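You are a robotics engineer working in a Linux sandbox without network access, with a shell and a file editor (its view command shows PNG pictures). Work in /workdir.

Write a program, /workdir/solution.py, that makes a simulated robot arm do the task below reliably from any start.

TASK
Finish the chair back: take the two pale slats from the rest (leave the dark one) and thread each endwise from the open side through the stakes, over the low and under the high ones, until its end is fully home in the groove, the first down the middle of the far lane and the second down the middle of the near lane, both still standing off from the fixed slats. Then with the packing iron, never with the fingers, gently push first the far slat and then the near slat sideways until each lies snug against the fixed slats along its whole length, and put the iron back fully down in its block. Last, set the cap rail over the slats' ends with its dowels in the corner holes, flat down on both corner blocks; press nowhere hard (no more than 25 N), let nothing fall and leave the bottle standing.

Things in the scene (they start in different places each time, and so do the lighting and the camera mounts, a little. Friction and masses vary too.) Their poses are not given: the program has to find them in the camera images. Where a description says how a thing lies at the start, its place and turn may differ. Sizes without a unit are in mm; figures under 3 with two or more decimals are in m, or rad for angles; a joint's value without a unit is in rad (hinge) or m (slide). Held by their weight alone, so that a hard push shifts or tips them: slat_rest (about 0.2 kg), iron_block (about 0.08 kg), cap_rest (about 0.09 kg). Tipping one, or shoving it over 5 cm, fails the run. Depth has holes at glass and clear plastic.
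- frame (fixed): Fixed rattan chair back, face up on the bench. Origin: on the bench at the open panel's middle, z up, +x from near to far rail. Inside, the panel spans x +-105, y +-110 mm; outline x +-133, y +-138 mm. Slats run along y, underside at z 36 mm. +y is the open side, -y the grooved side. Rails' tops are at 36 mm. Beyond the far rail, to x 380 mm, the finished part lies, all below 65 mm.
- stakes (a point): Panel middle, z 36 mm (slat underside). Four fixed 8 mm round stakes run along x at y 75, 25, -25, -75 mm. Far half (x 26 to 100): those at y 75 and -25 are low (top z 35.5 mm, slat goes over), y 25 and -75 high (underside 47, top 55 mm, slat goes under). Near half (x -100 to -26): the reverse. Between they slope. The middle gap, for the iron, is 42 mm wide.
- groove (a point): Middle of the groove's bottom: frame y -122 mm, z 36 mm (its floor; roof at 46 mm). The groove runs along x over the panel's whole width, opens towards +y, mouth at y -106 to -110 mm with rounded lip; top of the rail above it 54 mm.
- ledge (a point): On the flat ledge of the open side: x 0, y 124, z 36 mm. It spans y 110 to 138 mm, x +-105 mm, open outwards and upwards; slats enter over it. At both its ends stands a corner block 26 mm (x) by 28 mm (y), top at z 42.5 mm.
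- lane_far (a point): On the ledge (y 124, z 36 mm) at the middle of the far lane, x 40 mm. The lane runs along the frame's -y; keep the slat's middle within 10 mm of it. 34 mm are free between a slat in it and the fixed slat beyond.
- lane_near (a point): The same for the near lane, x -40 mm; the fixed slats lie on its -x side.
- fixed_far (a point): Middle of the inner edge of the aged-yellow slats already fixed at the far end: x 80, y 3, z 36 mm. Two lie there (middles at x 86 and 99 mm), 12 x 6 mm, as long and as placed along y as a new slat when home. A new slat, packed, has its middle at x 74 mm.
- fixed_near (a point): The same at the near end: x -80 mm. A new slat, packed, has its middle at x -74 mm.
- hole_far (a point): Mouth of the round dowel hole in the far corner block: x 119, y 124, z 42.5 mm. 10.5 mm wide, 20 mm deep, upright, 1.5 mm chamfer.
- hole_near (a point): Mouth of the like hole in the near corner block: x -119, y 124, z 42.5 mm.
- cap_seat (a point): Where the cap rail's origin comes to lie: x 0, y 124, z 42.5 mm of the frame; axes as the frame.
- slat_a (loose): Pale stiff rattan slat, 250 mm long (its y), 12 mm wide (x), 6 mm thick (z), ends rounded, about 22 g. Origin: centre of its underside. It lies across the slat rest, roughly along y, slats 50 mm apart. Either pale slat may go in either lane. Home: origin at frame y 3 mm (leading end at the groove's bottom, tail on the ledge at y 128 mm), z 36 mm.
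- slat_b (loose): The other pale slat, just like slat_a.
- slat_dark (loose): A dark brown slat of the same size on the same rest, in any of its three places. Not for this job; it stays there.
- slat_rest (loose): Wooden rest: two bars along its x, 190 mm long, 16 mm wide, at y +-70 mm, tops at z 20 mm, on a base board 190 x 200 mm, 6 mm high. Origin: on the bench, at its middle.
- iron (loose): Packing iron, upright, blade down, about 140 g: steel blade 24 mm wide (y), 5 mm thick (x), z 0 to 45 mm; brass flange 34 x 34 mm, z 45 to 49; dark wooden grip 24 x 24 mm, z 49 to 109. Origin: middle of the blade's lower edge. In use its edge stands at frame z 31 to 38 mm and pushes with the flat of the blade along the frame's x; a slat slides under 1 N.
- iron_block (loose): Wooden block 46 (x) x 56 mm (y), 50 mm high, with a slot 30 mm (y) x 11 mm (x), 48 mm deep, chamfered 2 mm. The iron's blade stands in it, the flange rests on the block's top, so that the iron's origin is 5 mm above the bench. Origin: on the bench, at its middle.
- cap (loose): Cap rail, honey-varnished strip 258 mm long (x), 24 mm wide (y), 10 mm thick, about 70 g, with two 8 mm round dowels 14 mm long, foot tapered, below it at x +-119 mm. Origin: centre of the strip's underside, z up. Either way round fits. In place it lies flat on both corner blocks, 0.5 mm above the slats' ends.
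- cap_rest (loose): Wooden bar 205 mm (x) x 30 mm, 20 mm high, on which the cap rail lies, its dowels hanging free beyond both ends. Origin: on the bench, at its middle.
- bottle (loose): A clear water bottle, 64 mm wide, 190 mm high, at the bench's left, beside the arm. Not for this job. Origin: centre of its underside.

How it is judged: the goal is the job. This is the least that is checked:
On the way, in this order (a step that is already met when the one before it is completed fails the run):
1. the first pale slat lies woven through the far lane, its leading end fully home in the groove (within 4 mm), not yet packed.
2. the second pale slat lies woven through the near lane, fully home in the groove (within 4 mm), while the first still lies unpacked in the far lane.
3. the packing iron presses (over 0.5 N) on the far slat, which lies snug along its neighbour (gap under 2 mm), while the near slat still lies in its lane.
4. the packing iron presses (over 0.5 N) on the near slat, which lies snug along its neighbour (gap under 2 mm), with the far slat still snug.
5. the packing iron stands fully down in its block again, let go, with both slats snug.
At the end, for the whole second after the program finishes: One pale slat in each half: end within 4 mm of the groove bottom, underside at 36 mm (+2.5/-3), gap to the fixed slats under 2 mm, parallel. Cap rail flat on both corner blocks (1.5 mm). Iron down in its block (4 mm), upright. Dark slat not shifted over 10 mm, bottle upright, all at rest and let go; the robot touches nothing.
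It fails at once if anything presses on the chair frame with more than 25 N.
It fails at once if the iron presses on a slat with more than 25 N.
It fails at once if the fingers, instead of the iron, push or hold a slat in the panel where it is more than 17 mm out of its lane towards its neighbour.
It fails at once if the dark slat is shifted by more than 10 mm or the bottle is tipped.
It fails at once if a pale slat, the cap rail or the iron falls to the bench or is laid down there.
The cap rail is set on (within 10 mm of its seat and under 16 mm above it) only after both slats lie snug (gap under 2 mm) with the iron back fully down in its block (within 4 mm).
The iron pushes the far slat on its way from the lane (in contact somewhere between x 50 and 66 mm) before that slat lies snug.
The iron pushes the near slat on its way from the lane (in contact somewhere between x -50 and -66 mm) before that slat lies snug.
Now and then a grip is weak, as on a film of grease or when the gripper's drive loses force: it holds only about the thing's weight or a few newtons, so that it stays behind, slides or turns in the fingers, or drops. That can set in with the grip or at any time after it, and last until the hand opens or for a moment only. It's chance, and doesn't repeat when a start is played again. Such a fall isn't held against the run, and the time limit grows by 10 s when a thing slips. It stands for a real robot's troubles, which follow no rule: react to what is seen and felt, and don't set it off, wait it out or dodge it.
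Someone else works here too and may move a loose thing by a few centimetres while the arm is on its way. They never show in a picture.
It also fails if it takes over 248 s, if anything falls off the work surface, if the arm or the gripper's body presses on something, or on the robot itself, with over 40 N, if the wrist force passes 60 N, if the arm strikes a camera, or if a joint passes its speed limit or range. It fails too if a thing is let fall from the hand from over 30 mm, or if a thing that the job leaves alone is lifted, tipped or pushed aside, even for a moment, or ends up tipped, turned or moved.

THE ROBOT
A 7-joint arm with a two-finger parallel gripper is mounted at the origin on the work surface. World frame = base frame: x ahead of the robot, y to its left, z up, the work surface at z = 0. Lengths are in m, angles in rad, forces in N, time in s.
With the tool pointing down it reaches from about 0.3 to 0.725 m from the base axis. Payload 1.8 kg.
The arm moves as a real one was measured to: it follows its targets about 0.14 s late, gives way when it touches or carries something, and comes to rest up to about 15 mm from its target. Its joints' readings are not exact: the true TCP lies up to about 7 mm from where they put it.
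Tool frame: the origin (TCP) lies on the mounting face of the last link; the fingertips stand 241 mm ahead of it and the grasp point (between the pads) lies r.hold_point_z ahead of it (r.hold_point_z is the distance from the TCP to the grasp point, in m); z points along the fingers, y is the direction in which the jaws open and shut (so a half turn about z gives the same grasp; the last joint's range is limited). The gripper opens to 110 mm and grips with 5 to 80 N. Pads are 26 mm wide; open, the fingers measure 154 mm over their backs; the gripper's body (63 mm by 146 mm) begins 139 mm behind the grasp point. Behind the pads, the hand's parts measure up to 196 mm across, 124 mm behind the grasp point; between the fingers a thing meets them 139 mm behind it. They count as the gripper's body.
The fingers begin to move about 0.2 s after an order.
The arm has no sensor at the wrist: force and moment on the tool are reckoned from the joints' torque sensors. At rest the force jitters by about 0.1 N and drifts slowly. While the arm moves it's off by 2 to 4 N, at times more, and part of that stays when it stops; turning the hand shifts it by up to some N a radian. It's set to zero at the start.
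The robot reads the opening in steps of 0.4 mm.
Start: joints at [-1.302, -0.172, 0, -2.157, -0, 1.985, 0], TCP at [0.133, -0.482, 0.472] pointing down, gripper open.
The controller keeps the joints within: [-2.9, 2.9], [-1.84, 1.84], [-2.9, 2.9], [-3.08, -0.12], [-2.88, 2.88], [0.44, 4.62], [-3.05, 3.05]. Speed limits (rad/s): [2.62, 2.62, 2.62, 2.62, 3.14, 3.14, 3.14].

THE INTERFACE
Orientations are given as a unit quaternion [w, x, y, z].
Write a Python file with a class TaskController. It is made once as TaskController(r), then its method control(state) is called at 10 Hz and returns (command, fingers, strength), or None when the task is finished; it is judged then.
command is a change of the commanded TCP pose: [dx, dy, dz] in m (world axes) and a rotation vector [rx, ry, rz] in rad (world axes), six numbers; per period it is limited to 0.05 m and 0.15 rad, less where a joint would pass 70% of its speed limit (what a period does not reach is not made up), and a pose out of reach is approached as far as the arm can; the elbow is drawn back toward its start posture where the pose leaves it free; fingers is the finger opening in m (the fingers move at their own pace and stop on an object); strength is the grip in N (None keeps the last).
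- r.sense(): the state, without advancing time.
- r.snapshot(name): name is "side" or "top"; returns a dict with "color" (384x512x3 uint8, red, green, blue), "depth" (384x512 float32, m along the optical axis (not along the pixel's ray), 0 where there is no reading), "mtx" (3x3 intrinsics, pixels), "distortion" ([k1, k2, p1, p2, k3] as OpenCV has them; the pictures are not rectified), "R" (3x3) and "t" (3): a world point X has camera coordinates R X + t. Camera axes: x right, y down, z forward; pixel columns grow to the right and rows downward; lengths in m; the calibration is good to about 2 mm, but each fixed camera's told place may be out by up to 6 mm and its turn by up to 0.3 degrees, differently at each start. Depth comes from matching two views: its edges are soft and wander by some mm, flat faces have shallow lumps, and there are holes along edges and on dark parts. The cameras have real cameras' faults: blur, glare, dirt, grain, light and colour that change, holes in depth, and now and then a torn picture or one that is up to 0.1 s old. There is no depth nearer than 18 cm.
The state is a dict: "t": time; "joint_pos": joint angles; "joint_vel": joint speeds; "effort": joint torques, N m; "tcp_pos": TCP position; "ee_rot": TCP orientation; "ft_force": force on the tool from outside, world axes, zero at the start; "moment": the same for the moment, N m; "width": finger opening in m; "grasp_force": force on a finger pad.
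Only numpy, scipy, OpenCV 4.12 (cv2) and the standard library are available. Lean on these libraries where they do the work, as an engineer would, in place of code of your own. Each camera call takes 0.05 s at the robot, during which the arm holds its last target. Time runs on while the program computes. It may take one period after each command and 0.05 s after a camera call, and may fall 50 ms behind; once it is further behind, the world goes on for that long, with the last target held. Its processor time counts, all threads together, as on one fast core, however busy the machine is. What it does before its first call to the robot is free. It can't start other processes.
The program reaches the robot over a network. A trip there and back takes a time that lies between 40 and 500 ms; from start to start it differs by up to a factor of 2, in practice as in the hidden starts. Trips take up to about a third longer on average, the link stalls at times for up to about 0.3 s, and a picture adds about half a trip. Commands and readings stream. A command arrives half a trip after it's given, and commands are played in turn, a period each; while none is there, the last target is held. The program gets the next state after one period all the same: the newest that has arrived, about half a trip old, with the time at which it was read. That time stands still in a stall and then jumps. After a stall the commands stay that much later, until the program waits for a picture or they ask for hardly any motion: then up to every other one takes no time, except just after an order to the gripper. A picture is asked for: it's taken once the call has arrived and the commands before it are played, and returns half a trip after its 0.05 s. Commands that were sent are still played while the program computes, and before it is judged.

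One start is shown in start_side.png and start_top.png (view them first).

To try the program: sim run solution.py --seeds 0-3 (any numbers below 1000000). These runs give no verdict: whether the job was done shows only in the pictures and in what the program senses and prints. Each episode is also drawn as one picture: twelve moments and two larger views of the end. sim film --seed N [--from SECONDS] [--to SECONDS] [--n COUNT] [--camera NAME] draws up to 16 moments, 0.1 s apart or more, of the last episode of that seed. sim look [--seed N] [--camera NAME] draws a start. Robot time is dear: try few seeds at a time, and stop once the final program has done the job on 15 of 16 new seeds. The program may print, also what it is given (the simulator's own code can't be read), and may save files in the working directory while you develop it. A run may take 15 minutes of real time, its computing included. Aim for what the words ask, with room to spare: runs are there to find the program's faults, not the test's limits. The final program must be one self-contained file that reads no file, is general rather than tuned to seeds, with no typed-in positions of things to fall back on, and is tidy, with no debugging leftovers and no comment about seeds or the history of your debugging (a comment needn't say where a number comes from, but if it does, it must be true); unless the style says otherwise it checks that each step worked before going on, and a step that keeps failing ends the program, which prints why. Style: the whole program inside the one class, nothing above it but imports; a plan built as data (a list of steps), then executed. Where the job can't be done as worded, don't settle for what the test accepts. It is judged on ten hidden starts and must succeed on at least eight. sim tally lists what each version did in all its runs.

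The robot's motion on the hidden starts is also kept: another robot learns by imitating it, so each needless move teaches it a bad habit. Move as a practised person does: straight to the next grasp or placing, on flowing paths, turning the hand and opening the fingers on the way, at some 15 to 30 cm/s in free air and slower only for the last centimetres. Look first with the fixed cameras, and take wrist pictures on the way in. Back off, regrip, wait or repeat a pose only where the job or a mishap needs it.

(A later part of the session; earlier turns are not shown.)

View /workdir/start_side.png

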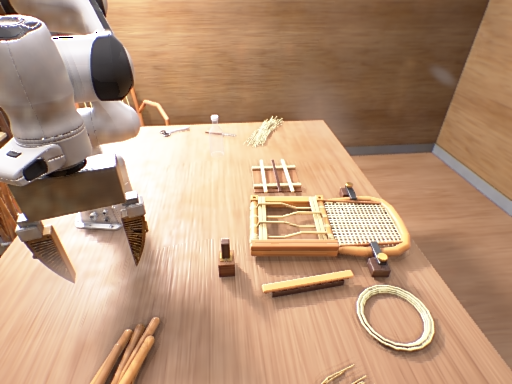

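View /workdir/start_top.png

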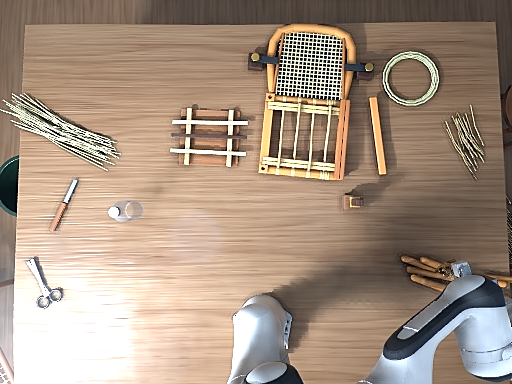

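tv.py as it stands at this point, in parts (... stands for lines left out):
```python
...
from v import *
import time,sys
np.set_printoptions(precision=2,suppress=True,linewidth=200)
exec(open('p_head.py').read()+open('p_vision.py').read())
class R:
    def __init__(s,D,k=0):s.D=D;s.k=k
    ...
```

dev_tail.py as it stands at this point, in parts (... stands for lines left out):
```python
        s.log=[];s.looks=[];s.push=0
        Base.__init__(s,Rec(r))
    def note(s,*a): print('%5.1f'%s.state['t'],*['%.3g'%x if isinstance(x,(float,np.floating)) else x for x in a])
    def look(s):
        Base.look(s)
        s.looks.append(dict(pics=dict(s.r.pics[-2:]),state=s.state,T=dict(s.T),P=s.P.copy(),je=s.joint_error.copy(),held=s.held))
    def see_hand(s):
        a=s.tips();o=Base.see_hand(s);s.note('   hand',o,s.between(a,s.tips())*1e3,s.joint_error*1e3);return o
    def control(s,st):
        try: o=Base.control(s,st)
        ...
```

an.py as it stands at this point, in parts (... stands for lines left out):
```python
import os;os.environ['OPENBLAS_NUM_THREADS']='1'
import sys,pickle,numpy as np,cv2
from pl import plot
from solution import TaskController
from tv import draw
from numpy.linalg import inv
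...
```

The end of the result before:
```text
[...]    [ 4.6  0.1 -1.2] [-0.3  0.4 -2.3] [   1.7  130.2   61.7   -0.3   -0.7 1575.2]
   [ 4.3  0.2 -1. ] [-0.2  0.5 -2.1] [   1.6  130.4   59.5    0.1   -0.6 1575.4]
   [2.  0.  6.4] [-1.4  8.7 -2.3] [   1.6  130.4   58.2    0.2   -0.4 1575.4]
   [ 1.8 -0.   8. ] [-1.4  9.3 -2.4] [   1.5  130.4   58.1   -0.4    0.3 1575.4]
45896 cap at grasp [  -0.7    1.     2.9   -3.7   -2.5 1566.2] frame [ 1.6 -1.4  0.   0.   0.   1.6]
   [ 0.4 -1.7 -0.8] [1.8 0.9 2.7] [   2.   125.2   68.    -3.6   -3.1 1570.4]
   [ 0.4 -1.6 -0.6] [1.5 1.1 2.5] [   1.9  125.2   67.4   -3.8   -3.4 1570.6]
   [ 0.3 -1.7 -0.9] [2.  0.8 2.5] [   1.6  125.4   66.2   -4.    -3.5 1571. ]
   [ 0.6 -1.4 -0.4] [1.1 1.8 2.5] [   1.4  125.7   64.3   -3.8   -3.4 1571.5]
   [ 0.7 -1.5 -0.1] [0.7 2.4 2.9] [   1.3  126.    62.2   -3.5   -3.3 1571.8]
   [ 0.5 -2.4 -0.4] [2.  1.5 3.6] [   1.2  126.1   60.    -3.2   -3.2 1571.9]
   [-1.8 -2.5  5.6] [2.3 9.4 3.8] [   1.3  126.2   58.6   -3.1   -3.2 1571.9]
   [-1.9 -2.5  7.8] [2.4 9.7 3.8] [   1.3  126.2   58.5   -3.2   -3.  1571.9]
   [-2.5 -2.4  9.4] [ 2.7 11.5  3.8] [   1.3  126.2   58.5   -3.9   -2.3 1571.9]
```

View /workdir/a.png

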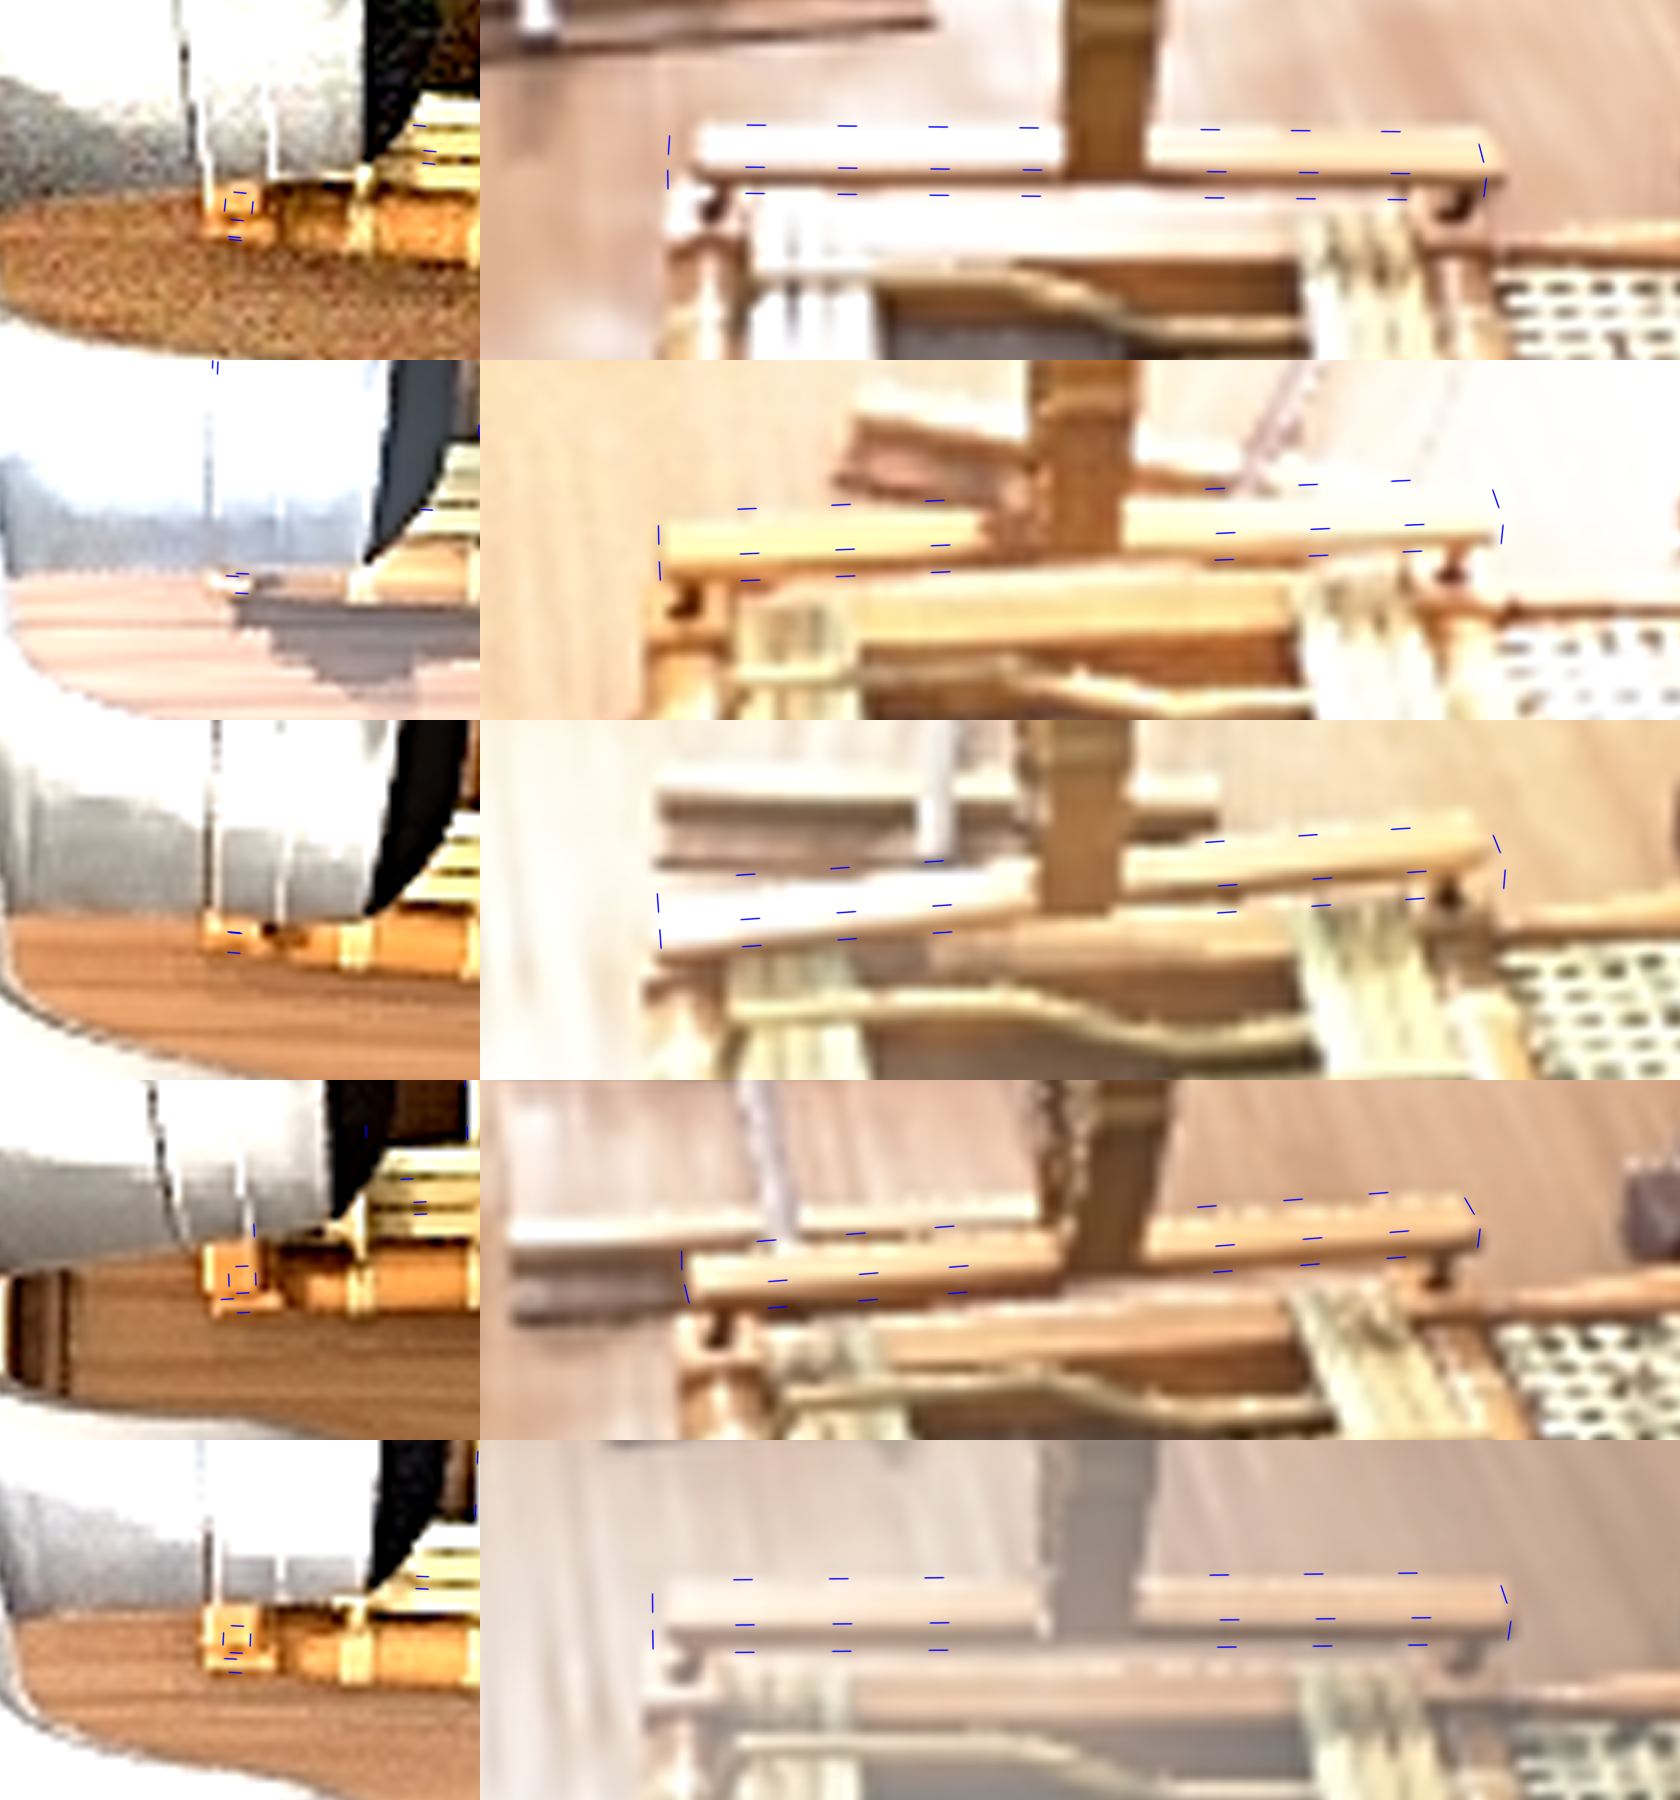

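```bash
cd /workdir; cat > p_task.py <<'E'
    # The job.
    LANES = {"far": .04, "near": -.04}
    HOME = .003                                 # y of a slat's origin in the frame when it is home
    SNUG = .0655                                # |x| of the blade in the frame when a slat is snug
    SEAT = (0, .124, .0425)                     # the cap rail's place in the frame
    WEIGHTS = {"far": .22, "near": .22, "iron": 1.4, "cap": .7}
    GRIPS = {"far": 22, "near": 22, "iron": 40, "cap": 35}
    # Offsets in mm at which a slot or a pair of holes is tried for, in turn.
    PROBES = ((0, 0), (0, -3), (0, 3), (3, 0), (-3, 0), (3.5, -3.5), (-3.5, -3.5), (-3.5, 3.5), (3.5, 3.5),
              (6.5, 0), (-6.5, 0), (0, -6.5), (0, 6.5))
    ATTEMPTS = 5

    class Trouble(Exception):
        """A step did not work."""

    def __init__(self, r):
        self.r = r
        self.state, self.fresh, self.lag = r.sense(), True, 2
        # What is known: poses by name, the joints' offsets and the covariance of both.
        self.T, self.joint_error = {}, self.JOINT_OFFSETS
        self.P = np.diag([0.0] * (6 * len(self.BODIES) - 6) + [.001 ** 2] * 7)
        self.views, self.rays, self.heights, self.background = {}, {}, None, None
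        self.places = {}                        # x on the rest of the slats that are still there
        self.astray = set()                     # things that were dropped or put down after a mishap
        # The hand.
        self.held, self.taken_at, self.taken_width, self.slipped = None, None, 0, False
        self.opening, self.strength, self.leaving = self.state["width"], 20, []
        # The model arm.
        self.model = self.target = self.state["joint_pos"].copy()
        self.commanded, self.postures = self.kinematics(self.model)[0], np.tile(self.model, (8, 1))
        self.sliding, self.trim = np.zeros(7), np.zeros(6)
        self.goal, self.recent, self.pressing = self.tips(), [], 0.0

        self.plan = [
            ("look at the bench", self.survey),
            ("weave the far slat", self.weave, "far"),
            ("weave the near slat", self.weave, "near"),
            ("pack the far slat", self.pack, "far"),
            ("pack the near slat", self.pack, "near"),
            ("put the iron back", self.stow_iron),
            ("set the cap rail", self.set_cap),
        ]
        self.running = self.execute()

    def control(self, state):
        self.fresh, self.state = state["t"] > self.state["t"], state
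        command = next(self.running, None)
        return None if command is None else (command, self.opening, self.strength)

    def execute(self):
        """Run the plan. A step is a generator of commands that raises Trouble if one of its checks fails."""
        for title, step, *arguments in self.plan:
            for attempt in range(self.ATTEMPTS):
                try:
                    if attempt:
                        yield from self.recover()
                    yield from step(*arguments)
                    break
                except self.Trouble as trouble:
                    print(f"{self.state['t']:.1f} s, {title}: {trouble}")
                    self.relax()
            else:
                print(f"Stopped: could not {title} in {self.ATTEMPTS} attempts.")
                return
        print("The chair back is finished.")

    def require(self, condition, complaint):
        if not condition:
            raise self.Trouble(complaint)

    # ------------------------------------------------------------------ the steps

    def survey(self):
        start, self.rays, self.places = self.state["t"], {}, {}
        self.look()
        trip = ((self.state["t"] - start) / len(self.CAMERAS) - .05) / 1.3
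        self.lag = 1 + np.clip(trip, .04, .6) / self.PERIOD     # periods from a goal to its reading
        for thing, see in (("frame", self.see_frame), ("slats", self.see_rest),
                           ("iron", self.see_iron), ("cap rail", self.see_cap)):
            self.require(see() > self.FOUND, f"cannot make out the {thing}")
        self.see_hand()
        self.background = self.height_map()[0]
        yield from ()

    def weave(self, name):
        lane = self.LANES[name]
        yield from self.fetch_slat(name)
        tolerance = .014 if name in self.astray else .006
        if self.in_lane(name):
            entry = self.carry("frame", lane, self.place(name)[1], .0372)
        else:
            yield from self.lift_slat(name)
            yield from self.move((self.carry("frame", lane, .29, .054), .2), (self.carry("frame", lane, .255, .043), .1))
            entry = self.carry("frame", lane, .23, .0385)
        through = [(self.carry("frame", lane, .028, .038), .1)] if self.place(name)[1] > .028 else []
        stopped = yield from self.feel(-self.T["frame"][:3, 1], 4, (entry, .07), *through,
                                       (self.carry("frame", lane, -.016 - tolerance, .0375), .025))
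        self.note("home", stopped, self.rel(name))
        self.require(stopped and abs(self.place(name)[1] - self.HOME) < tolerance and not self.slipped,
                     "the slat is not known to have reached the groove's bottom")
        yield from self.release(.026, .045)
        self.places.pop(name, None)

    def pack(self, name):
        side = np.sign(self.LANES[name])
        if self.held != "iron":
            yield from self.fetch_iron()
            yield from self.move((self.carry("block", 0, 0, .09), .12), (self.carry("frame", .012 * side, 0, .085), .25),
                                 (self.carry("frame", .012 * side, 0, .036), .09))
        stopped = yield from self.feel(side * self.T["frame"][:3, 0], 4,
                                       (self.carry("frame", side * .024, 0, .0338), .13),
                                       (self.carry("frame", side * .058, 0, .0338), .045),
                                       (self.carry("frame", side * .1, 0, .0338), .025))
        self.note("packed", stopped, self.rel("iron"))
        self.require(stopped and -.0015 < side * self.place("iron")[0] - self.SNUG < .006,
                     "the iron did not stop where the slat is snug")

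    def stow_iron(self):
        if self.held != "iron":
            yield from self.right_iron()
            return
        x, y, z = self.place("iron")
        if norm(self.place("iron", "block")[:2]) > .005 or self.place("iron", "block")[2] > .047:
            ease = [(self.carry("frame", x * .82, y, z + .002), .06)] if z < .045 and abs(x) < .08 and abs(y) < .02 else []
            yield from self.approach(0, *ease, (self.above(ease[0][0] if ease else self.goal, max(.095 - z, 0)), .13),
                                     (self.carry("block", 0, 0, .085), .25), (self.carry("block", 0, 0, .064), .12))
            self.require(self.see_again("block") > self.FOUND, "cannot make out the iron's block")
            self.see_held()
        yield from self.insert("block", (0, 0, .005), .05, 3, .02)
        self.note("iron down", self.rel("iron", "block"))
        down = abs(self.place("iron", "block")[2] - .005) < .003
        yield from self.release(.044, .07)
        self.assume("iron", self.above(self.T["block"], .005), self.LYING)
        self.require(down or self.slipped, "the iron is not known to be fully down")

    def set_cap(self):
        yield from self.fetch_cap()
        seat = self.carry("frame", *self.SEAT)
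        yield from self.approach(0, *self.over(seat), (self.above(seat, .024), .12))
        self.see_held()
        yield from self.insert("frame", self.SEAT, self.SEAT[2] + .014, 7, .002)
        self.note("cap down", self.rel("cap"))
        yield from self.release(.04, .07)
        yield from self.approach(.04)
        self.astray.add("cap")
        self.require(self.cap_seated(), "the cap rail does not lie flat on the corner blocks")

    # ------------------------------------------------------------------ fetching things

    def fetch_slat(self, name):
        """Grip a slat by its tail, the fingertips just above its underside so that they clear the ledge.

        The first slat is gripped over the rest's bar, whose touch tells the fingertips' true height.
        """
        over_bar = name == "far" and name not in self.astray

        def grip():
            y = self.apply(inv(self.T[name]) @ self.T["rest"], (0, .072, 0))[1] if over_bar else .106
            return self.T[name] @ self.pose(0, y, .001)

        near = self.above(grip(), .06 if name not in self.astray else .03)
        yield from self.approach(.036, *self.sweep(near, .3), (self.above(grip(), .025), .14))
        score = 0 if name in self.astray else self.see_rest(name)
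        if score < self.CLEAR:
            score, over_bar = self.search_slat(name), False
        self.require(score > self.FOUND, "cannot make out the slat")
        self.opening = .03
        if over_bar:
            stopped = yield from self.feel(-self.UP, 2.5, *self.across(grip()), (self.above(grip(), .007), .05),
                                           (self.above(grip(), -.02), .018))
            X = self.tips()[None, :3, 3]
            self.note("touch", stopped, X * 1e3)
            self.require(stopped and abs(X[0, 2] - .02) < .005, "the fingertips missed the rest's bar")
            self.update(self.rows("hand", X, self.UP[None]), .02 - X[:, 2], .0003)
            yield from self.move((grip(), .04), blend=.3)
        else:
            yield from self.move(*self.across(grip()), (self.above(grip(), .006), .06), (grip(), .025), blend=.5)
        yield from self.grasp(name, .0007)
        self.require(.008 < self.state["width"] < .014, "the slat does not lie flat between the fingers")

    def lift_slat(self, name):
        inside = .26 - self.place(name)[1] if name in self.astray and abs(self.place(name)[0]) < .15 else 0
        back = self.goal @ self.pose(y=max(inside, 0))
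        level = self.pose(*back[:2, 3], max(back[2, 3] + .015, .051), self.yaw_of(back))
        yield from self.move((back, .08), (level, .1), blend=.5)
        yield from self.settle(.003)
        self.look()
        self.require(self.droop(name) < .07, "the slat hangs down from the fingers")

    def in_lane(self, name):
        """Whether the slat lies level in its lane, with its leading end on the ledge or beyond."""
        ends = self.apply(inv(self.T["frame"]) @ self.where(name), [(0, -.125, 0), (0, .125, 0)])
        return ends[0, 1] < .12 and (abs(ends[:, ::2] - (self.LANES[name], .038)) < (.02, .005)).all()

    def fetch_iron(self):
        def grip():
            return self.T["iron"] @ self.pose(z=.064)

        if "iron" in self.astray:
            yield from self.right_iron()
        yield from self.approach(.05, *self.climb(.11), (self.above(grip(), .085), .28), (self.above(grip(), .062), .14))
        self.require(self.see_again("iron") > self.FOUND, "cannot make out the iron")
        self.assume("block", self.above(self.T["iron"], -.005), self.LYING)
        yield from self.move(*self.across(grip()), (grip(), .1))
        yield from self.grasp("iron", .0015)

    def fetch_cap(self):
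        def grip():
            """In the middle, unless the iron stands in the way of a finger there."""
            x, y, _ = self.place("iron", "cap")
            aside = x - np.copysign(.036, x) if abs(y) < .075 and abs(x) < .036 else 0
            return self.T["cap"] @ self.pose(aside, 0, .002, np.pi / 2)

        if "cap" in self.astray:
            yield from self.right_cap()
            return
        high = max([self.goal[2, 3]] + [T[2, 3] for T, _ in self.leaving]) - grip()[2, 3]
        yield from self.approach(.038, (self.above(grip(), high), .25), (self.above(grip(), .025), .15))
        self.require(self.see_again("cap") > self.FOUND, "cannot make out the cap rail")
        yield from self.move(*self.across(grip()), (grip(), .05), blend=.4)
        yield from self.grasp("cap", .001)

    def over(self, end):
        """Legs that carry the cap rail to above a pose, over the frame and, if it is in the way, over the iron."""
        way = self.between(self.goal, end)
        iron = np.array([(inv(self.moved(self.goal, u * way) @ self.T["cap"]) @ self.T["iron"])[:2, 3]
                         for u in np.linspace(0, 1, 30)])
        top = .155 if (abs(iron) < (.175, .05)).all(1).any() else .11
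        if norm(way[:2]) < .03:
            top = .08
        return [(self.above(self.goal, top - self.goal[2, 3]), .16), (self.above(end, top - .01 - end[2, 3]), .25)]

    # ------------------------------------------------------------------ mishaps

    def recover(self):
        """Put down what is still in the hand, so that the step can begin again."""
        name = self.held
        if name is None:
            if not self.leaving and self.goal[2, 3] < .13:
                yield from self.fingers(max(self.opening, .03))
                self.leaving = [(self.above(self.goal, .04), .15)]
        elif self.state["width"] < self.EMPTY:
            self.astray.add(name)
            yield from self.release(.03, .04)
        elif name == "iron":
            self.slipped = True
            self.look()
            self.see_held()
            yield from self.stow_iron()
        elif name == "cap":
            if norm((self.goal - self.taken_at)[:2, 3]) > .06:
                yield from self.move(*self.over(self.taken_at))
            yield from self.put_back()
            yield from self.release(.038, .025)
        else:
            yield from self.put_slat_down(name)
        if name in self.LANES:
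            self.astray.add(name)
            self.T[name] = self.lay(name, self.T[name])

    def put_back(self):
        self.slipped = True
        yield from self.feel(-self.UP, 3, *self.across(self.taken_at), (self.above(self.taken_at, .008), .08),
                             (self.taken_at, .03))

    def put_slat_down(self, name):
        """Leave a slat in its lane if that bears it; else bring it back, unless it would drag over the others."""
        self.slipped = True
        if not (self.in_lane(name) and self.place(name)[1] < .1):
            returning = True
            if norm((self.goal - self.taken_at)[:2, 3]) > .012:
                back = self.goal @ self.pose(y=max(.28 - self.place(name)[1], 0))
                yield from self.approach(0, (back, .08), (self.above(back, .085 - back[2, 3]), .1))
                reach = .125 - self.T[name][1, 3]
                returning = self.goal[2, 3] - reach * np.sin(self.droop(name)) > .03
            if returning:
                yield from self.put_back()
            else:
                yield from self.feel(-self.UP, 3, (self.above(self.goal, .035 - self.goal[2, 3]), .08),
                                     (self.above(self.goal, .01 - self.goal[2, 3]), .03))
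        on_edge = self.EMPTY < self.state["width"] < .0055
        yield from self.release(.026, .03)
        if on_edge:                             # brush it over, away from the dark slat
            away = -np.sign((inv(self.goal) @ self.T["rest"] @ self.pose(self.places["dark"]))[0, 3])
            self.leaving = [(self.goal @ self.pose(x * away, 0, z), .04) for x, z in ((0, .008), (.02, .008), (.02, .03))]

    def right_iron(self):
        yield from self.approach(.05, *self.climb(.15))
        self.require(self.see_iron() > .42, "cannot find the iron")
        self.astray.discard("iron")

    def right_cap(self):
        yield from self.approach(.05, *self.climb(.15))
        self.require(self.see_cap() > .4, "cannot find the cap rail")
        self.astray.discard("cap")
        yield from self.fetch_cap()

    # ------------------------------------------------------------------ parts of steps

    def approach(self, opening, *legs):
        """Leave the last place, go along the legs, and take pictures at their end."""
        legs, self.leaving = (*self.leaving, *legs), []
        if not self.held:
            self.opening = opening
        yield from self.move(*legs, blend=.7)
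        yield from self.settle(.003)
        self.look()
        self.see_hand()

    def climb(self, z):
        """A leg straight up to a height, if the hand is lower."""
        last = self.leaving[-1][0] if self.leaving else self.goal
        return [(self.above(last, z - last[2, 3]), .2)] if last[2, 3] < z else []

    def across(self, T):
        """A level leg to above a pose, if that is not under the hand."""
        over = self.above(T, max(self.goal[2, 3] - T[2, 3], 0))
        return [(over, .1), (over, .1)] if norm(self.between(self.goal, over) * self.LEVER) > .006 else []

    def insert(self, base, seat, mouth, force, short):
        """Lower the held thing from the height `mouth` to within `short` of its seat, trying around if it is blocked."""
        x, y, z = seat
        for dx, dy in np.array(self.PROBES) / 1000:
            end = self.carry(base, x + dx, y + dy, z)
            height = self.place(self.held, base)[2] - z
            legs = [(self.above(end, h), speed) for h, speed in
                    ((mouth - z + .005, .025), (mouth - z - .005, .022), (.008, .08), (-.03, .022)) if h < height + .003]
            yield from self.feel(-self.UP, force, *self.across(end), *legs)
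            self.note("  probe", dx, dy, self.rel(self.held, base))
            if z + short < self.place(self.held, base)[2] < mouth - .003:
                yield from self.feel(-self.UP, force, (self.above(self.goal, -.04), .022))
            if self.place(self.held, base)[2] < z + short:
                return
            yield from self.move((self.above(end, mouth - z + .008), .08), blend=.4)
        raise self.Trouble(f"the {self.held} does not go down into its place")

    def grasp(self, name, within):
        yield from self.settle(within)
        self.strength = self.GRIPS[name]
        yield from self.fingers(0)
        self.require(self.state["width"] > self.EMPTY, "the fingers closed on nothing")
        # The jaws centre the thing and square it to themselves.
        seen = inv(self.tips()) @ self.T[name]
        axis = abs(seen[0, :3]).argmax()
        squaring = Rotation.align_vectors((np.sign(seen[0, axis]), 0, 0), seen[:3, axis])[0].as_rotvec()
        seen = self.moved(seen, np.r_[-seen[0, 3], 0, 0, squaring])
        self.held, self.taken_at, self.taken_width, self.slipped = name, self.tips(), self.state["width"], False
        self.assume(name, seen, np.zeros(6))
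        self.note("grasp", name, self.state["width"], self.state["grasp_force"])

    def mind_grip(self):
        """Raise Trouble when the held thing is lost, or when the grip gives where putting it back is safest."""
        name, width = self.held, self.state["width"]
        if name is None:
            return
        self.require(width > self.EMPTY, "it slipped out of the fingers")
        if not self.slipped and (self.state["grasp_force"] < .5 * self.strength or abs(width - self.taken_width) > .0015):
            self.slipped = True
            on_the_way = name == "cap" and norm((self.goal - self.taken_at)[:2, 3]) > .06
            self.require(on_the_way or name in self.LANES and self.in_lane(name), "the grip gave")

    def release(self, opening, rise):
        """Let go; the next move starts by drawing the fingers back."""
        name, T = self.held, self.where(self.held)
        self.held = None
        self.assume(name, T, self.LYING)
        yield from self.fingers(opening)
        self.leaving = [(self.goal @ self.pose(z=rise), .15)]

    def carry(self, base, x, y, z):
        """The fingertips' pose that puts the held thing at a place of another body, square to it."""
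        return self.T[base] @ self.pose(x, y, z) @ inv(self.T[self.held])

    def place(self, name, base="frame"):
        return (inv(self.T[base]) @ self.where(name))[:3, 3]

    def above(self, T, height):
        return self.pose(z=height) @ T

E
cat > e.py <<'E'
from ed import *
f='p_vision.py'
func(f,'see_hand','''
    def see_hand(self):
        """Correct the cameras and the joints' offsets by where the hand shows."""
        facing = abs(self.tips()[0, 0]) > .7
        for camera, span in (("side", (.012 * facing, .012 * (not facing), .012)), ("top", (.006, .006, 0))):
            _, score, measured = self.match("hand", [camera], (*span, 0, 0, 0))
            if score > self.CLEAR:
                self.update(*measured)
''')
sub(f,'def see_rest(self):','def see_rest(self, only=None):')
sub(f,'for name, x in self.places.items() if name != "dark"]','for name, x in self.places.items() if name != "dark" and only in (None, name)]')
func(f,'see_block','''
    def lay(self, name, T):
        """The pose in which a slat comes to lie on whatever is under it."""
        flat = self.pose(*T[:2, 3], 0, np.arctan2(-T[0, 1], T[1, 1]))
        y = np.linspace(-.123, .123, 84)
        spine, ground = self.apply(flat, np.outer(y, (0, 1, 0))), np.zeros(len(y))
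        others = [(1000 * x - 10, 1000 * x + 10, -125, 125, 26) for n, x in self.places.items() if n != name]
        for base, parts in (("rest", self.RELIEFS["rest"] + others), ("frame", [(-133, 133, -138, 138, 36)])):
            u, v, _ = 1000 * self.apply(inv(self.T[base]), spine).T
            for x0, x1, y0, y1, z in parts:
                ground = np.maximum(ground, z / 1000 * ((x0 < u) & (u < x1) & (y0 < v) & (v < y1)))
        slope = (ground[42:] - ground[:42, None]) / (y[42:] - y[:42, None])
        middle = ground[42:] - slope * y[42:]
        return flat @ self.twist([0, 0, middle.max(), np.arctan(slope.flat[middle.argmax()]), 0, 0])

    def search_slat(self, name):
        """Look for a pale slat around where it was last known: across its length first, then along it."""
        def trial(T, span):
            self.T[name] = self.lay(name, T)
            shift, score, _ = self.match(name, self.CAMERAS, span)
            T = self.T[name] = self.lay(name, self.T[name] @ self.twist(shift))
            on_rest, (x, y, _) = inv(self.T["rest"]) @ T, self.place(name)
            other = any(abs(on_rest[0, 3] - at) < .012 and abs(on_rest[1, 0]) < .1
                        for n, at in self.places.items() if n != name)
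            fixed = y < .12 and abs(x - self.LANES[name]) > .03
            return score * (not other and not fixed) - .5 * norm((T - last)[:2, 3]), T

        last = self.T[name]
        _, best = max((trial(last @ self.pose(x, yaw=yaw), (.011, 0, 0, 0, 0, .07))
                       for x in np.linspace(-.06, .06, 7) for yaw in np.linspace(-.39, .39, 7)), key=lambda t: t[0])
        _, best = max((trial(best @ self.pose(y=y), (.004, .016, 0, 0, 0, .03))
                       for y in np.linspace(-.09, .09, 7)), key=lambda t: t[0])
        self.note("   search", _, self.between(last, best) * 1e3)
        return self.fit(name, [best], (.003, .004, 0, 0, 0, .02), (.01, .01, .001, .01, .001, .1))

    def droop(self, name):
        """The angle by which the held slat hangs down, from the depth points in its plane above the rest."""
        X = np.vstack([self.cloud(camera) for camera in self.CAMERAS])
        X = X[(X[:, 2] > .034) & (self.apply(inv(self.T["frame"]), X)[:, 1] > .15)]
        x, y, z = self.apply(inv(self.tips()), X).T
        on = (abs(x) < .012) & (y < -.07) & (y > self.T[name][1, 3] - .12) & (z < .015)
        self.note("   droop", on.sum(), np.percentile(np.arctan2(.005 - z[on], -y[on]), 25) if on.sum() > 10 else 1)
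        return np.percentile(np.arctan2(.005 - z[on], -y[on]), 25) if on.sum() > 10 else np.pi / 2

    def see_again(self, name):
        """Check that a thing is where it was; if someone has moved it, find it anew."""
        last = self.T[name]
        _, still, _ = self.match(name, self.CAMERAS, (.005, .005, 0, 0, 0, .03 if name == "cap" else .1))
        if name == "cap":
            guesses, span = [self.find_cap(last)], self.CAP_SPAN
        else:
            guesses, span = [last @ self.pose(yaw=yaw) for yaw in (-.3, 0, .3)], (.05, .05, 0, 0, 0, .13)
        score, best = self.best(name, guesses, span)
        self.note("   again", name, still, score, self.between(last, best) * 1e3)
        self.T[name] = last
        if score < still + .03:
            return still
        return self.fit(name, [best], (.006, .006, 0, 0, 0, span[5]), self.LYING)
''')
func(f,'see_held','''
    def see_held(self):
        """Notice if the iron or the cap rail has slid or turned in the fingers."""
        name, last = self.held, self.T[self.held]
        _, still, _ = self.match(name, self.CAMERAS, (.004, .004, .003, 0, 0, 0))
        if name == "iron":
            turns, slides, span = np.linspace(-.3, .3, 5), (0, -.015, -.03), (.002, 0, .009, 0, 0, 0)
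        else:
            turns, slides, span = np.linspace(-.3, .3, 7), (0,), (.012, .002, .003, 0, .05, 0)
        guesses = [self.twist([0, 0, slide, turn, 0, 0]) @ last for turn in turns for slide in slides]
        score, best = self.best(name, guesses, span)
        self.note("   held", name, still, score, self.between(last, best) * 1e3)
        self.T[name] = best if score > still + .06 else last
''')
func(f,'fit','''
    def best(self, name, guesses, span):
        """The best score and pose of a body's outline around any of some rough poses."""
        tried = []
        for self.T[name] in guesses:
            shift, score, _ = self.match(name, self.CAMERAS, span)
            tried.append((score, self.T[name] @ self.twist(shift)))
        return max(tried, key=lambda t: t[0])

    def fit(self, name, guesses, span, sigma):
        """Enter a body in the filter where its outline fits best; returns the share of the outline found."""
        self.assume(name, self.best(name, guesses, span)[1], sigma)
        _, score, measured = self.match(name, self.CAMERAS, np.minimum(span, [.004] * 3 + [.015] * 3))
        if score > self.FOUND:
            self.update(*measured)
        return score
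''')
func(f,'see_cap','''
    def find_cap(self, near=None):
        yaws = np.arange(-1.5, 1.6, .1) if near is None else self.yaw_of(near) + np.arange(-.5, .51, .1)
        rough, _ = self.find("cap", yaws, near)
        rough, _ = self.find("cap", self.yaw_of(rough) + np.arange(-.06, .07, .02), rough, .02)
        return self.above(rough, .02)

    def see_cap(self):
        return self.fit("cap", [self.find_cap()], self.CAP_SPAN, self.LYING)
''')
sub(f,'np.radians(np.arange(-80, 90, 20))]','np.linspace(-.65, .65, 5)]')
sub(f,'(0, 0, 5), (258, 24, 10)','(0, 0, 5), (257, 23.5, 9)')
sub('p_head.py','    FOUND = .3                                  # share of an outline that has to show','    CAP_SPAN = (.016, .01, 0, 0, 0, .06)\n    FOUND, CLEAR = .3, .42                      # share of an outline that shows: enough, and beyond doubt')
sub('p_head.py',"\n    UP =","    EMPTY = .0013                               # opening under which nothing is between the fingers\n\n    UP =")
f='p_motion.py'
sub(f,'''            yield self.servo(*pair)
''','''            yield self.servo(*pair)
            self.mind_grip()
''')
sub(f,'''            yield self.servo(*pair, direction)
''','''            yield self.servo(*pair, direction)
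            self.mind_grip()
''')
sub(f,'''            close = ''','''            self.mind_grip()
            close = ''')
sub(f,'''        (r0, r1), (a0, a1) = (f([complex(*T[:2, 3]) for T in (self.goal, end)]) for f in (np.abs, np.angle))
        whole, legs = self.between(self.goal, end), []''','''        start = self.leaving[-1][0] if self.leaving else self.goal
        (r0, r1), (a0, a1) = (f([complex(*T[:2, 3]) for T in (start, end)]) for f in (np.abs, np.angle))
        if abs(a1 - a0) < 1.2:
            return [(end, speed)]
        whole, legs = self.between(start, end), []''')
sub(f,'T = self.moved(self.goal, whole','T = self.moved(start, whole')
sub(f,'''Legs that swing round the arm's base to a pose, coming down late.''','''Legs to a pose; a long way swings round the arm's base, and comes down late.''')
sub('dev_tail.py','    def look(s):','''    def rel(self, name, base="frame"):
        return self.between(np.eye(4), inv(self.where(base)) @ self.where(name)) * 1e3
    def look(s):''')
sub('dev_tail.py',"s.note('   hand',o,s.between(a,s.tips())*1e3,s.joint_error*1e3);","")
open('p_vision.py','a').write('''
    def cap_seated(self):
        self.T["cap"] = self.T["frame"] @ self.pose(*self.SEAT)
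        shift, score, _ = self.match("cap", self.CAMERAS, (.003, .002, .016, 0, .06, 0))
        _, seated, _ = self.match("cap", self.CAMERAS, (.003, .002, .002, 0, .01, 0))
        self.note("   seated", seated, score, shift * 1e3)
        return seated > self.FOUND and (seated > score - .05 or shift[2] < .003)
''')
E
python3 e.py; cat > mk.sh <<'E'
cat p_head.py p_task.py p_vision.py p_motion.py > full.py; cat full.py dev_tail.py > dev.py; grep -v -e 'self.note(' -e 'self.dbg' full.py > solution.py
E
sh mk.sh; sed -i 's/^from solution import TaskController/from full import TaskController\nTaskController.note=lambda s,*a:print(*a) if os.environ.get("V") else None\nTaskController.rel=lambda s,n,b="frame":s.between(np.eye(4),np.linalg.inv(s.where(b))@s.where(n))*1e3/' an.py; mkdir -p old; mv d/r_* old; sim run dev.py --seeds 4-11 | grep -v -e drawn
```

```text
seed 4: ran (60.86 s, 1.52 s of it while the program computed)
  peaks (forces smoothed over 0.04 s; joint_speed as a share of its limit): {'wrist_N': 9.9, 'joint_speed': 0.3}
  printed:
      0.4    rest 3.12 [64.7 64.4] None
      6.5    rest 6.16 [62.8] [ 1.4 -0.   0.   0.   0.  -3. ]
      7.8 touch True [[527.9 385.3  20.8]]
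      8.7 grasp far 0.00962 19.3
     10.0    droop 141 0.0616
     15.4 home True [40.   1.6 37.8  0.5 -0.   0. ]
     19.2    rest 3.68 [60.4] [-1.3  0.1  0.   0.   0.   2.7]
     20.9 grasp near 0.00962 19.3
     22.2    droop 206 0.0409
     27.5 home True [-39.9   2.1  37.8   1.1  -0.2   0.2]
     31.4    again iron 0.446 0.492 [0. 0. 0. 0. 0. 0.]
     33.4 grasp iron 0.0222 40
     38.7 packed True [66.4  0.  33.6 -0.4 27.4 -0.3]
     41.3 packed True [-66.   -0.2  35.4  -0.4 -21.3  -0.9]
     44.7    again block 0.545 0.568 [0. 0. 0. 0. 0. 0.]
     44.7    held iron 0.413 0.421 [ 0.  -0.   2.2  0.   0.   0. ]
     46.8   probe 0 0 [ 0.   0.1  4.9  0.3  0.2 -0.1]
     46.8 iron down [ 0.   0.1  4.9  0.3  0.2 -0.1]
     50.9    again cap 0.503 0.548 [-2.  -1.7  0.1 -0.   0.  10. ]
     52.4 grasp cap 0.0215 35
     55.8    held cap 0.455 0.481 [-0.  3.  0.  0.  0.  0.]
     57.3   probe 0 0 [  0.5 123.5  42.4  -0.8  -0.8  -0.5]
     57.3 cap down [  0.5 123.5  42.4  -0.8  -0.8  -0.5]
     59.4    seated 0.401 0.441 [-1.5  0.   0.   0.   0.   0. ]
    The chair back is finished.
    d/r_6912.pkl
seed 5: ran (61.44 s, 1.52 s of it while the program computed)
  peaks (forces smoothed over 0.04 s; joint_speed as a share of its limit): {'wrist_N': 7.45, 'joint_speed': 0.3}
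  printed:
      0.4    rest 3.48 [66.3 66.3] None
      6.0    rest 7.81 [67.8] [-1.7  1.   0.   0.   0.   1. ]
      7.3 touch True [[634.4 226.4  19.6]]
      8.5 grasp far 0.00962 22
      9.9    droop 164 0.0445
     15.3 home True [39.7  2.9 37.5  6.6  1.4  1.6]
     18.9    rest 4.35 [67.7] [ 1.6 -1.   0.   0.   0.  -0.5]
     20.6 grasp near 0.00962 22
     22.0    droop 223 0.0376
     27.4 home True [-39.7   3.5  37.8   0.8   0.2   3.7]
     31.2    again iron 0.618 0.672 [0. 0. 0. 0. 0. 0.]
     33.1 grasp iron 0.0222 40
     38.3 packed True [65.7  0.3 33.7  3.  28.3 -0.8]
     41.0 packed True [-67.   -0.5  35.3  -4.3 -22.1   0.7]
     44.3    again block 0.649 0.691 [0. 0. 0. 0. 0. 0.]
     44.3    held iron 0.484 0.497 [  1.   16.9  -6.4 300.   -0.    0. ]
     46.5   probe 0 0 [-0.1  0.2  4.8  0.5  0.8  0. ]
     46.5 iron down [-0.1  0.2  4.8  0.5  0.8  0. ]
     51.2    again cap 0.578 0.55 [ -1.8  -0.1   0.1  -0.   -0.1 -10. ]
     52.8 grasp cap 0.0215 35
     56.3    held cap 0.5 0.539 [ 0. -1. -0.  0.  0.  0.]
     57.8   probe 0 0 [  0.2 124.   42.2  -0.    0.2  -0.1]
     57.8 cap down [  0.2 124.   42.2  -0.    0.2  -0.1]
     60.0    seated 0.424 0.443 [-2.3 -1.  -1.3  0.   0.   0. ]
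    The chair back is finished.
    d/r_3809.pkl
seed 6: ran (62.32 s, 1.43 s of it while the program computed)
  peaks (forces smoothed over 0.04 s; joint_speed as a share of its limit): {'wrist_N': 10.39, 'joint_speed': 0.23}
  printed:
      0.4    rest 3.13 [69.1 65.6] None
      6.7    rest 6.03 [70.3] [ 4.1  0.1  0.   0.   0.  -1.3]
      8.0 touch True [[602.2 337.   20.4]]
      9.2 grasp far 0.00962 22
     10.6    droop 147 0.0525
     15.8 home True [40.1  2.5 37.8  0.9  0.1  2.5]
     19.7    rest 3.91 [67.] [ 0.  -0.   0.   0.   0.  -2.2]
     21.4 grasp near 0.00962 22
     22.8    droop 201 0.0484
     27.8 home True [-39.8   3.2  37.8   0.8  -0.3   0.8]
     31.8    again iron 0.442 0.49 [0. 0. 0. 0. 0. 0.]
     33.7 grasp iron 0.0218 40
     39.0 packed True [66.8 -0.1 33.6 -0.2 25.1  0.4]
     41.7 packed True [-65.7   0.1  35.4  -1.1 -24.2  -0.3]
     45.3    again block 0.548 0.603 [0. 0. 0. 0. 0. 0.]
     45.3    held iron 0.473 0.46 [-1.  -0.   2.2  0.   0.   0. ]
     47.5   probe 0 0 [-0.1  0.3  4.9  0.8  0.7  0. ]
     47.5 iron down [-0.1  0.3  4.9  0.8  0.7  0. ]
     51.9    again cap 0.591 0.606 [-1.7 -0.3  0.  -0.  -0.1  0. ]
     53.5 grasp cap 0.0215 35
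     57.0    held cap 0.53 0.563 [0. 1. 0. 0. 0. 0.]
     58.7   probe 0 0 [  0.3 123.9  42.   -0.6  -0.4   0. ]
     58.7 cap down [  0.3 123.9  42.   -0.6  -0.4   0. ]
     60.9    seated 0.488 0.538 [ 0.8 -1.   0.   0.   0.   0. ]
    The chair back is finished.
    d/r_17060.pkl
seed 7: ran (61.56 s, 1.47 s of it while the program computed)
  peaks (forces smoothed over 0.04 s; joint_speed as a share of its limit): {'wrist_N': 10.38, 'joint_speed': 0.24}
  printed:
      0.4    rest 3.01 [63.2 61.8] None
      5.8    rest 7.36 [66.1] [ 8.5 -1.9  0.   0.   0.  -1.9]
      7.2 touch True [[609.4 225.1  19.9]]
      8.2 grasp far 0.00962 22
      9.7    droop 163 0.0552
     14.9 home True [39.7  1.6 37.5  6.4  1.6  2.6]
     18.4    rest 4.61 [61.7] [-3.9  0.7  0.   0.   0.  -0. ]
     20.1 grasp near 0.00962 22.2
     21.5    droop 219 0.0457
     26.6 home True [-39.7   3.   37.7   1.    0.1   3.8]
     30.6    again iron 0.575 0.659 [-0.1 -0.9  0.   0.   0.   0. ]
     32.6 grasp iron 0.0218 40
     38.1 packed True [66.6  0.1 33.6  1.8 27.8  0.1]
     40.7 packed True [-66.   -0.   35.1  -1.9 -20.5   0.2]
     44.4    again block 0.588 0.655 [-0.4 -2.6  0.   0.   0.   0. ]
     44.4    held iron 0.509 0.516 [ 0.  -0.   2.2  0.   0.   0. ]
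     46.5   probe 0 0 [-0.1  0.2  4.9  0.6  0.8  0.2]
     46.5 iron down [-0.1  0.2  4.9  0.6  0.8  0.2]
     51.3    again cap 0.542 0.556 [-1.4 -0.6  0.  -0.  -0.   0. ]
     52.8 grasp cap 0.0215 33.4
     56.2    held cap 0.496 0.524 [-0.  2.  0.  0.  0.  0.]
     58.0   probe 0 0 [  0.4 123.9  41.9  -0.8  -0.5   0. ]
     58.0 cap down [  0.4 123.9  41.9  -0.8  -0.5   0. ]
     60.1    seated 0.452 0.479 [ 0.   1.  -1.3  0.   0.   0. ]
    The chair back is finished.
    d/r_5954.pkl
seed 8: ran (63.08 s, 1.4 s of it while the program computed)
  peaks (forces smoothed over 0.04 s; joint_speed as a share of its limit): {'wrist_N': 10.83, 'joint_speed': 0.29}; upsets: ['bottle was moved 16 mm at 7.0 s']
  printed:
      0.4    rest 3.48 [68.2 65.2] None
      6.3    rest 7.84 [65.6] [-0.  -0.   0.   0.   0.  -2.9]
      7.6 touch True [[544.4 318.1  20.3]]
      8.8 grasp far 0.00962 22
     10.1    droop 117 0.0607
     15.4 home True [40.1  0.9 37.8  1.3  0.1  2.5]
     18.9    rest 4.14 [66.6] [0.  0.  0.  0.  0.  1.3]
     20.6 grasp near 0.00925 22.2
     21.9    droop 205 0.0516
     27.2 home True [-39.8   3.1  37.9   1.   -0.2   3.4]
     31.6    again iron 0.536 0.612 [ 0.2  0.8 -0.   0.   0.  21.7]
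     33.6 grasp iron 0.0222 40
     39.5 packed True [66.9  0.  33.7  0.3 28.6 -0.5]
     42.3 packed True [-65.8   0.2  35.6  -1.3 -27.5   0.4]
     46.2    again block 0.568 0.631 [-0.4 -1.6  0.   0.   0.  21.7]
     46.2    held iron 0.496 0.519 [ -1.   19.8   0.1 300.   -0.    0. ]
     48.4   probe 0 0 [-0.   0.1  4.9  0.2  0.6  0.1]
     48.4 iron down [-0.   0.1  4.9  0.2  0.6  0.1]
     53.0    again cap 0.543 0.559 [-1.  -1.5  0.1 -0.  -0.   0. ]
     54.5 grasp cap 0.0215 35
     57.9    held cap 0.531 0.565 [-0.  2.  0.  0.  0.  0.]
     59.5   probe 0 0 [  0.4 123.9  42.1  -0.5  -0.6  -0.1]
     59.5 cap down [  0.4 123.9  42.1  -0.5  -0.6  -0.1]
     61.7    seated 0.534 0.567 [-0.8  0.   0.   0.   0.   0. ]
    The chair back is finished.
    d/r_6250.pkl
seed 9: ran (37.42 s, 2.27 s of it while the program computed)
  peaks (forces smoothed over 0.04 s; joint_speed as a share of its limit): {'wrist_N': 5.95, 'joint_speed': 0.3}
  printed:
      0.4    rest 3.56 [63.2 64.7] None
      6.7    rest 5.58 [63.3] [-4.5 -0.7  0.   0.   0.   2.9]
      8.0 touch True [[629.7 352.1  21.1]]
      9.1 grasp far 0.00962 22
     10.4    droop 127 0.0653
    11.1 s, weave the far slat: the grip gave
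     13.2    droop 141 0.203
     17.7    search 0.64 [0. 0. 0. 0. 0. 0.]
     20.6 grasp far 0.00777 22.4
    20.6 s, weave the far slat: the slat does not lie flat between the fingers
     23.8    search 0.646 [0. 0. 0. 0. 0. 0.]
     25.7 grasp far 0.00777 22.2
    25.7 s, weave the far slat: the slat does not lie flat between the fingers
     28.9    search 0.625 [ 0.1 -1.1  0.   0.   0.   0. ]
     30.8 grasp far 0.00777 22.2
    30.8 s, weave the far slat: the slat does not lie flat between the fingers
     34.0    search 0.642 [-0.1  1.1  0.   0.   0.   0. ]
     36.0 grasp far 0.00777 22.3
    36.0 s, weave the far slat: the slat does not lie flat between the fingers
    Stopped: could not weave the far slat in 5 attempts.
    d/r_8079.pkl
seed 10: ran (30.97 s, 2.22 s of it while the program computed)
  peaks (forces smoothed over 0.04 s; joint_speed as a share of its limit): {'wrist_N': 6.62, 'joint_speed': 0.2}
  printed:
      0.4    rest 3.43 [69.8 70.3] None
      6.6    rest 6.18 [72.6] [0.9 0.3 0.  0.  0.  1.3]
      7.9 touch True [[552.6 394.4  20.1]]
      9.0 grasp far 0.00962 19.3
    9.3 s, weave the far slat: the grip gave
     12.4    search 0.717 [-2.2  0.6  0.   0.   0.   0. ]
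     14.3 grasp far 0.00777 22
    14.3 s, weave the far slat: the slat does not lie flat between the fingers
     17.4    search 0.728 [-0.6  2.2  0.   0.   0.   0. ]
     19.4 grasp far 0.00777 22
    19.4 s, weave the far slat: the slat does not lie flat between the fingers
     22.4    search 0.737 [-0.6  2.2  0.   0.   0.   0. ]
     24.3 grasp far 0.00777 22
    24.3 s, weave the far slat: the slat does not lie flat between the fingers
     27.3    search 0.714 [-0.6  2.2  0.   0.   0.  -0. ]
     29.6 grasp far 0.00777 22
    29.6 s, weave the far slat: the slat does not lie flat between the fingers
    Stopped: could not weave the far slat in 5 attempts.
    d/r_45896.pkl
seed 11: ran (67.78 s, 2.47 s of it while the program computed)
  peaks (forces smoothed over 0.04 s; joint_speed as a share of its limit): {'wrist_N': 7.34, 'joint_speed': 0.25}
  printed:
      0.3    rest 3.33 [57.  58.1] None
      6.6    rest 6.3 [37.5] [ 0.  -4.5  0.   0.   0.  12.4]
      6.6    search 0.42 [ 0.   0.   0.   0.1 -0.   0. ]
      9.5 grasp far 0.00962 21.8
    9.9 s, weave the far slat: the grip gave
     12.8    search 0.572 [0. 0. 0. 0. 0. 0.]
     14.6 grasp far 0.00814 23.3
     15.9    droop 129 0.0635
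     21.3 home True [40.2 -0.6 37.7  1.2 -0.3  0. ]
     24.8    rest 4.19 [36.3] [  0.1   1.3   0.    0.    0.  -13.5]
     24.8    search 0.406 [-0.1 -1.1  0.   0.  -0.  -0. ]
     26.9 grasp near 0.00814 23.1
     28.2    droop 155 0.0662
     33.7 home True [-39.4   1.4  38.3   2.6  -3.2   3.4]
     37.7    again iron 0.476 0.533 [0. 0. 0. 0. 0. 0.]
     39.7 grasp iron 0.0218 40
     45.2 packed True [65.9  0.  33.5 -0.7 26.8 -0.4]
     48.0 packed True [-67.2  -0.2  36.1  -0.2 -26.3  -1.3]
     51.6    again block 0.565 0.625 [0. 0. 0. 0. 0. 0.]
     51.6    held iron 0.591 0.586 [-0.  -0.   2.2  0.   0.   0. ]
     53.7   probe 0 0 [-0.   0.1  4.9  0.7  0.4  0.8]
     53.7 iron down [-0.   0.1  4.9  0.7  0.4  0.8]
     57.9    again cap 0.505 0.536 [ -2.5  -1.    0.   -0.    0.  -10. ]
     59.4 grasp cap 0.0196 35.1
     62.8    held cap 0.322 0.36 [-1.  0.  0.  0.  0.  0.]
     64.3   probe 0 0 [  0.2 123.9  42.2  -0.3   0.1  -0. ]
     64.3 cap down [  0.2 123.9  42.2  -0.3   0.1  -0. ]
     66.4    seated 0.335 0.405 [  0.   0. -16.   0.   0.   0.]
    The chair back is finished.
    d/r_22615.pkl
8 run
```

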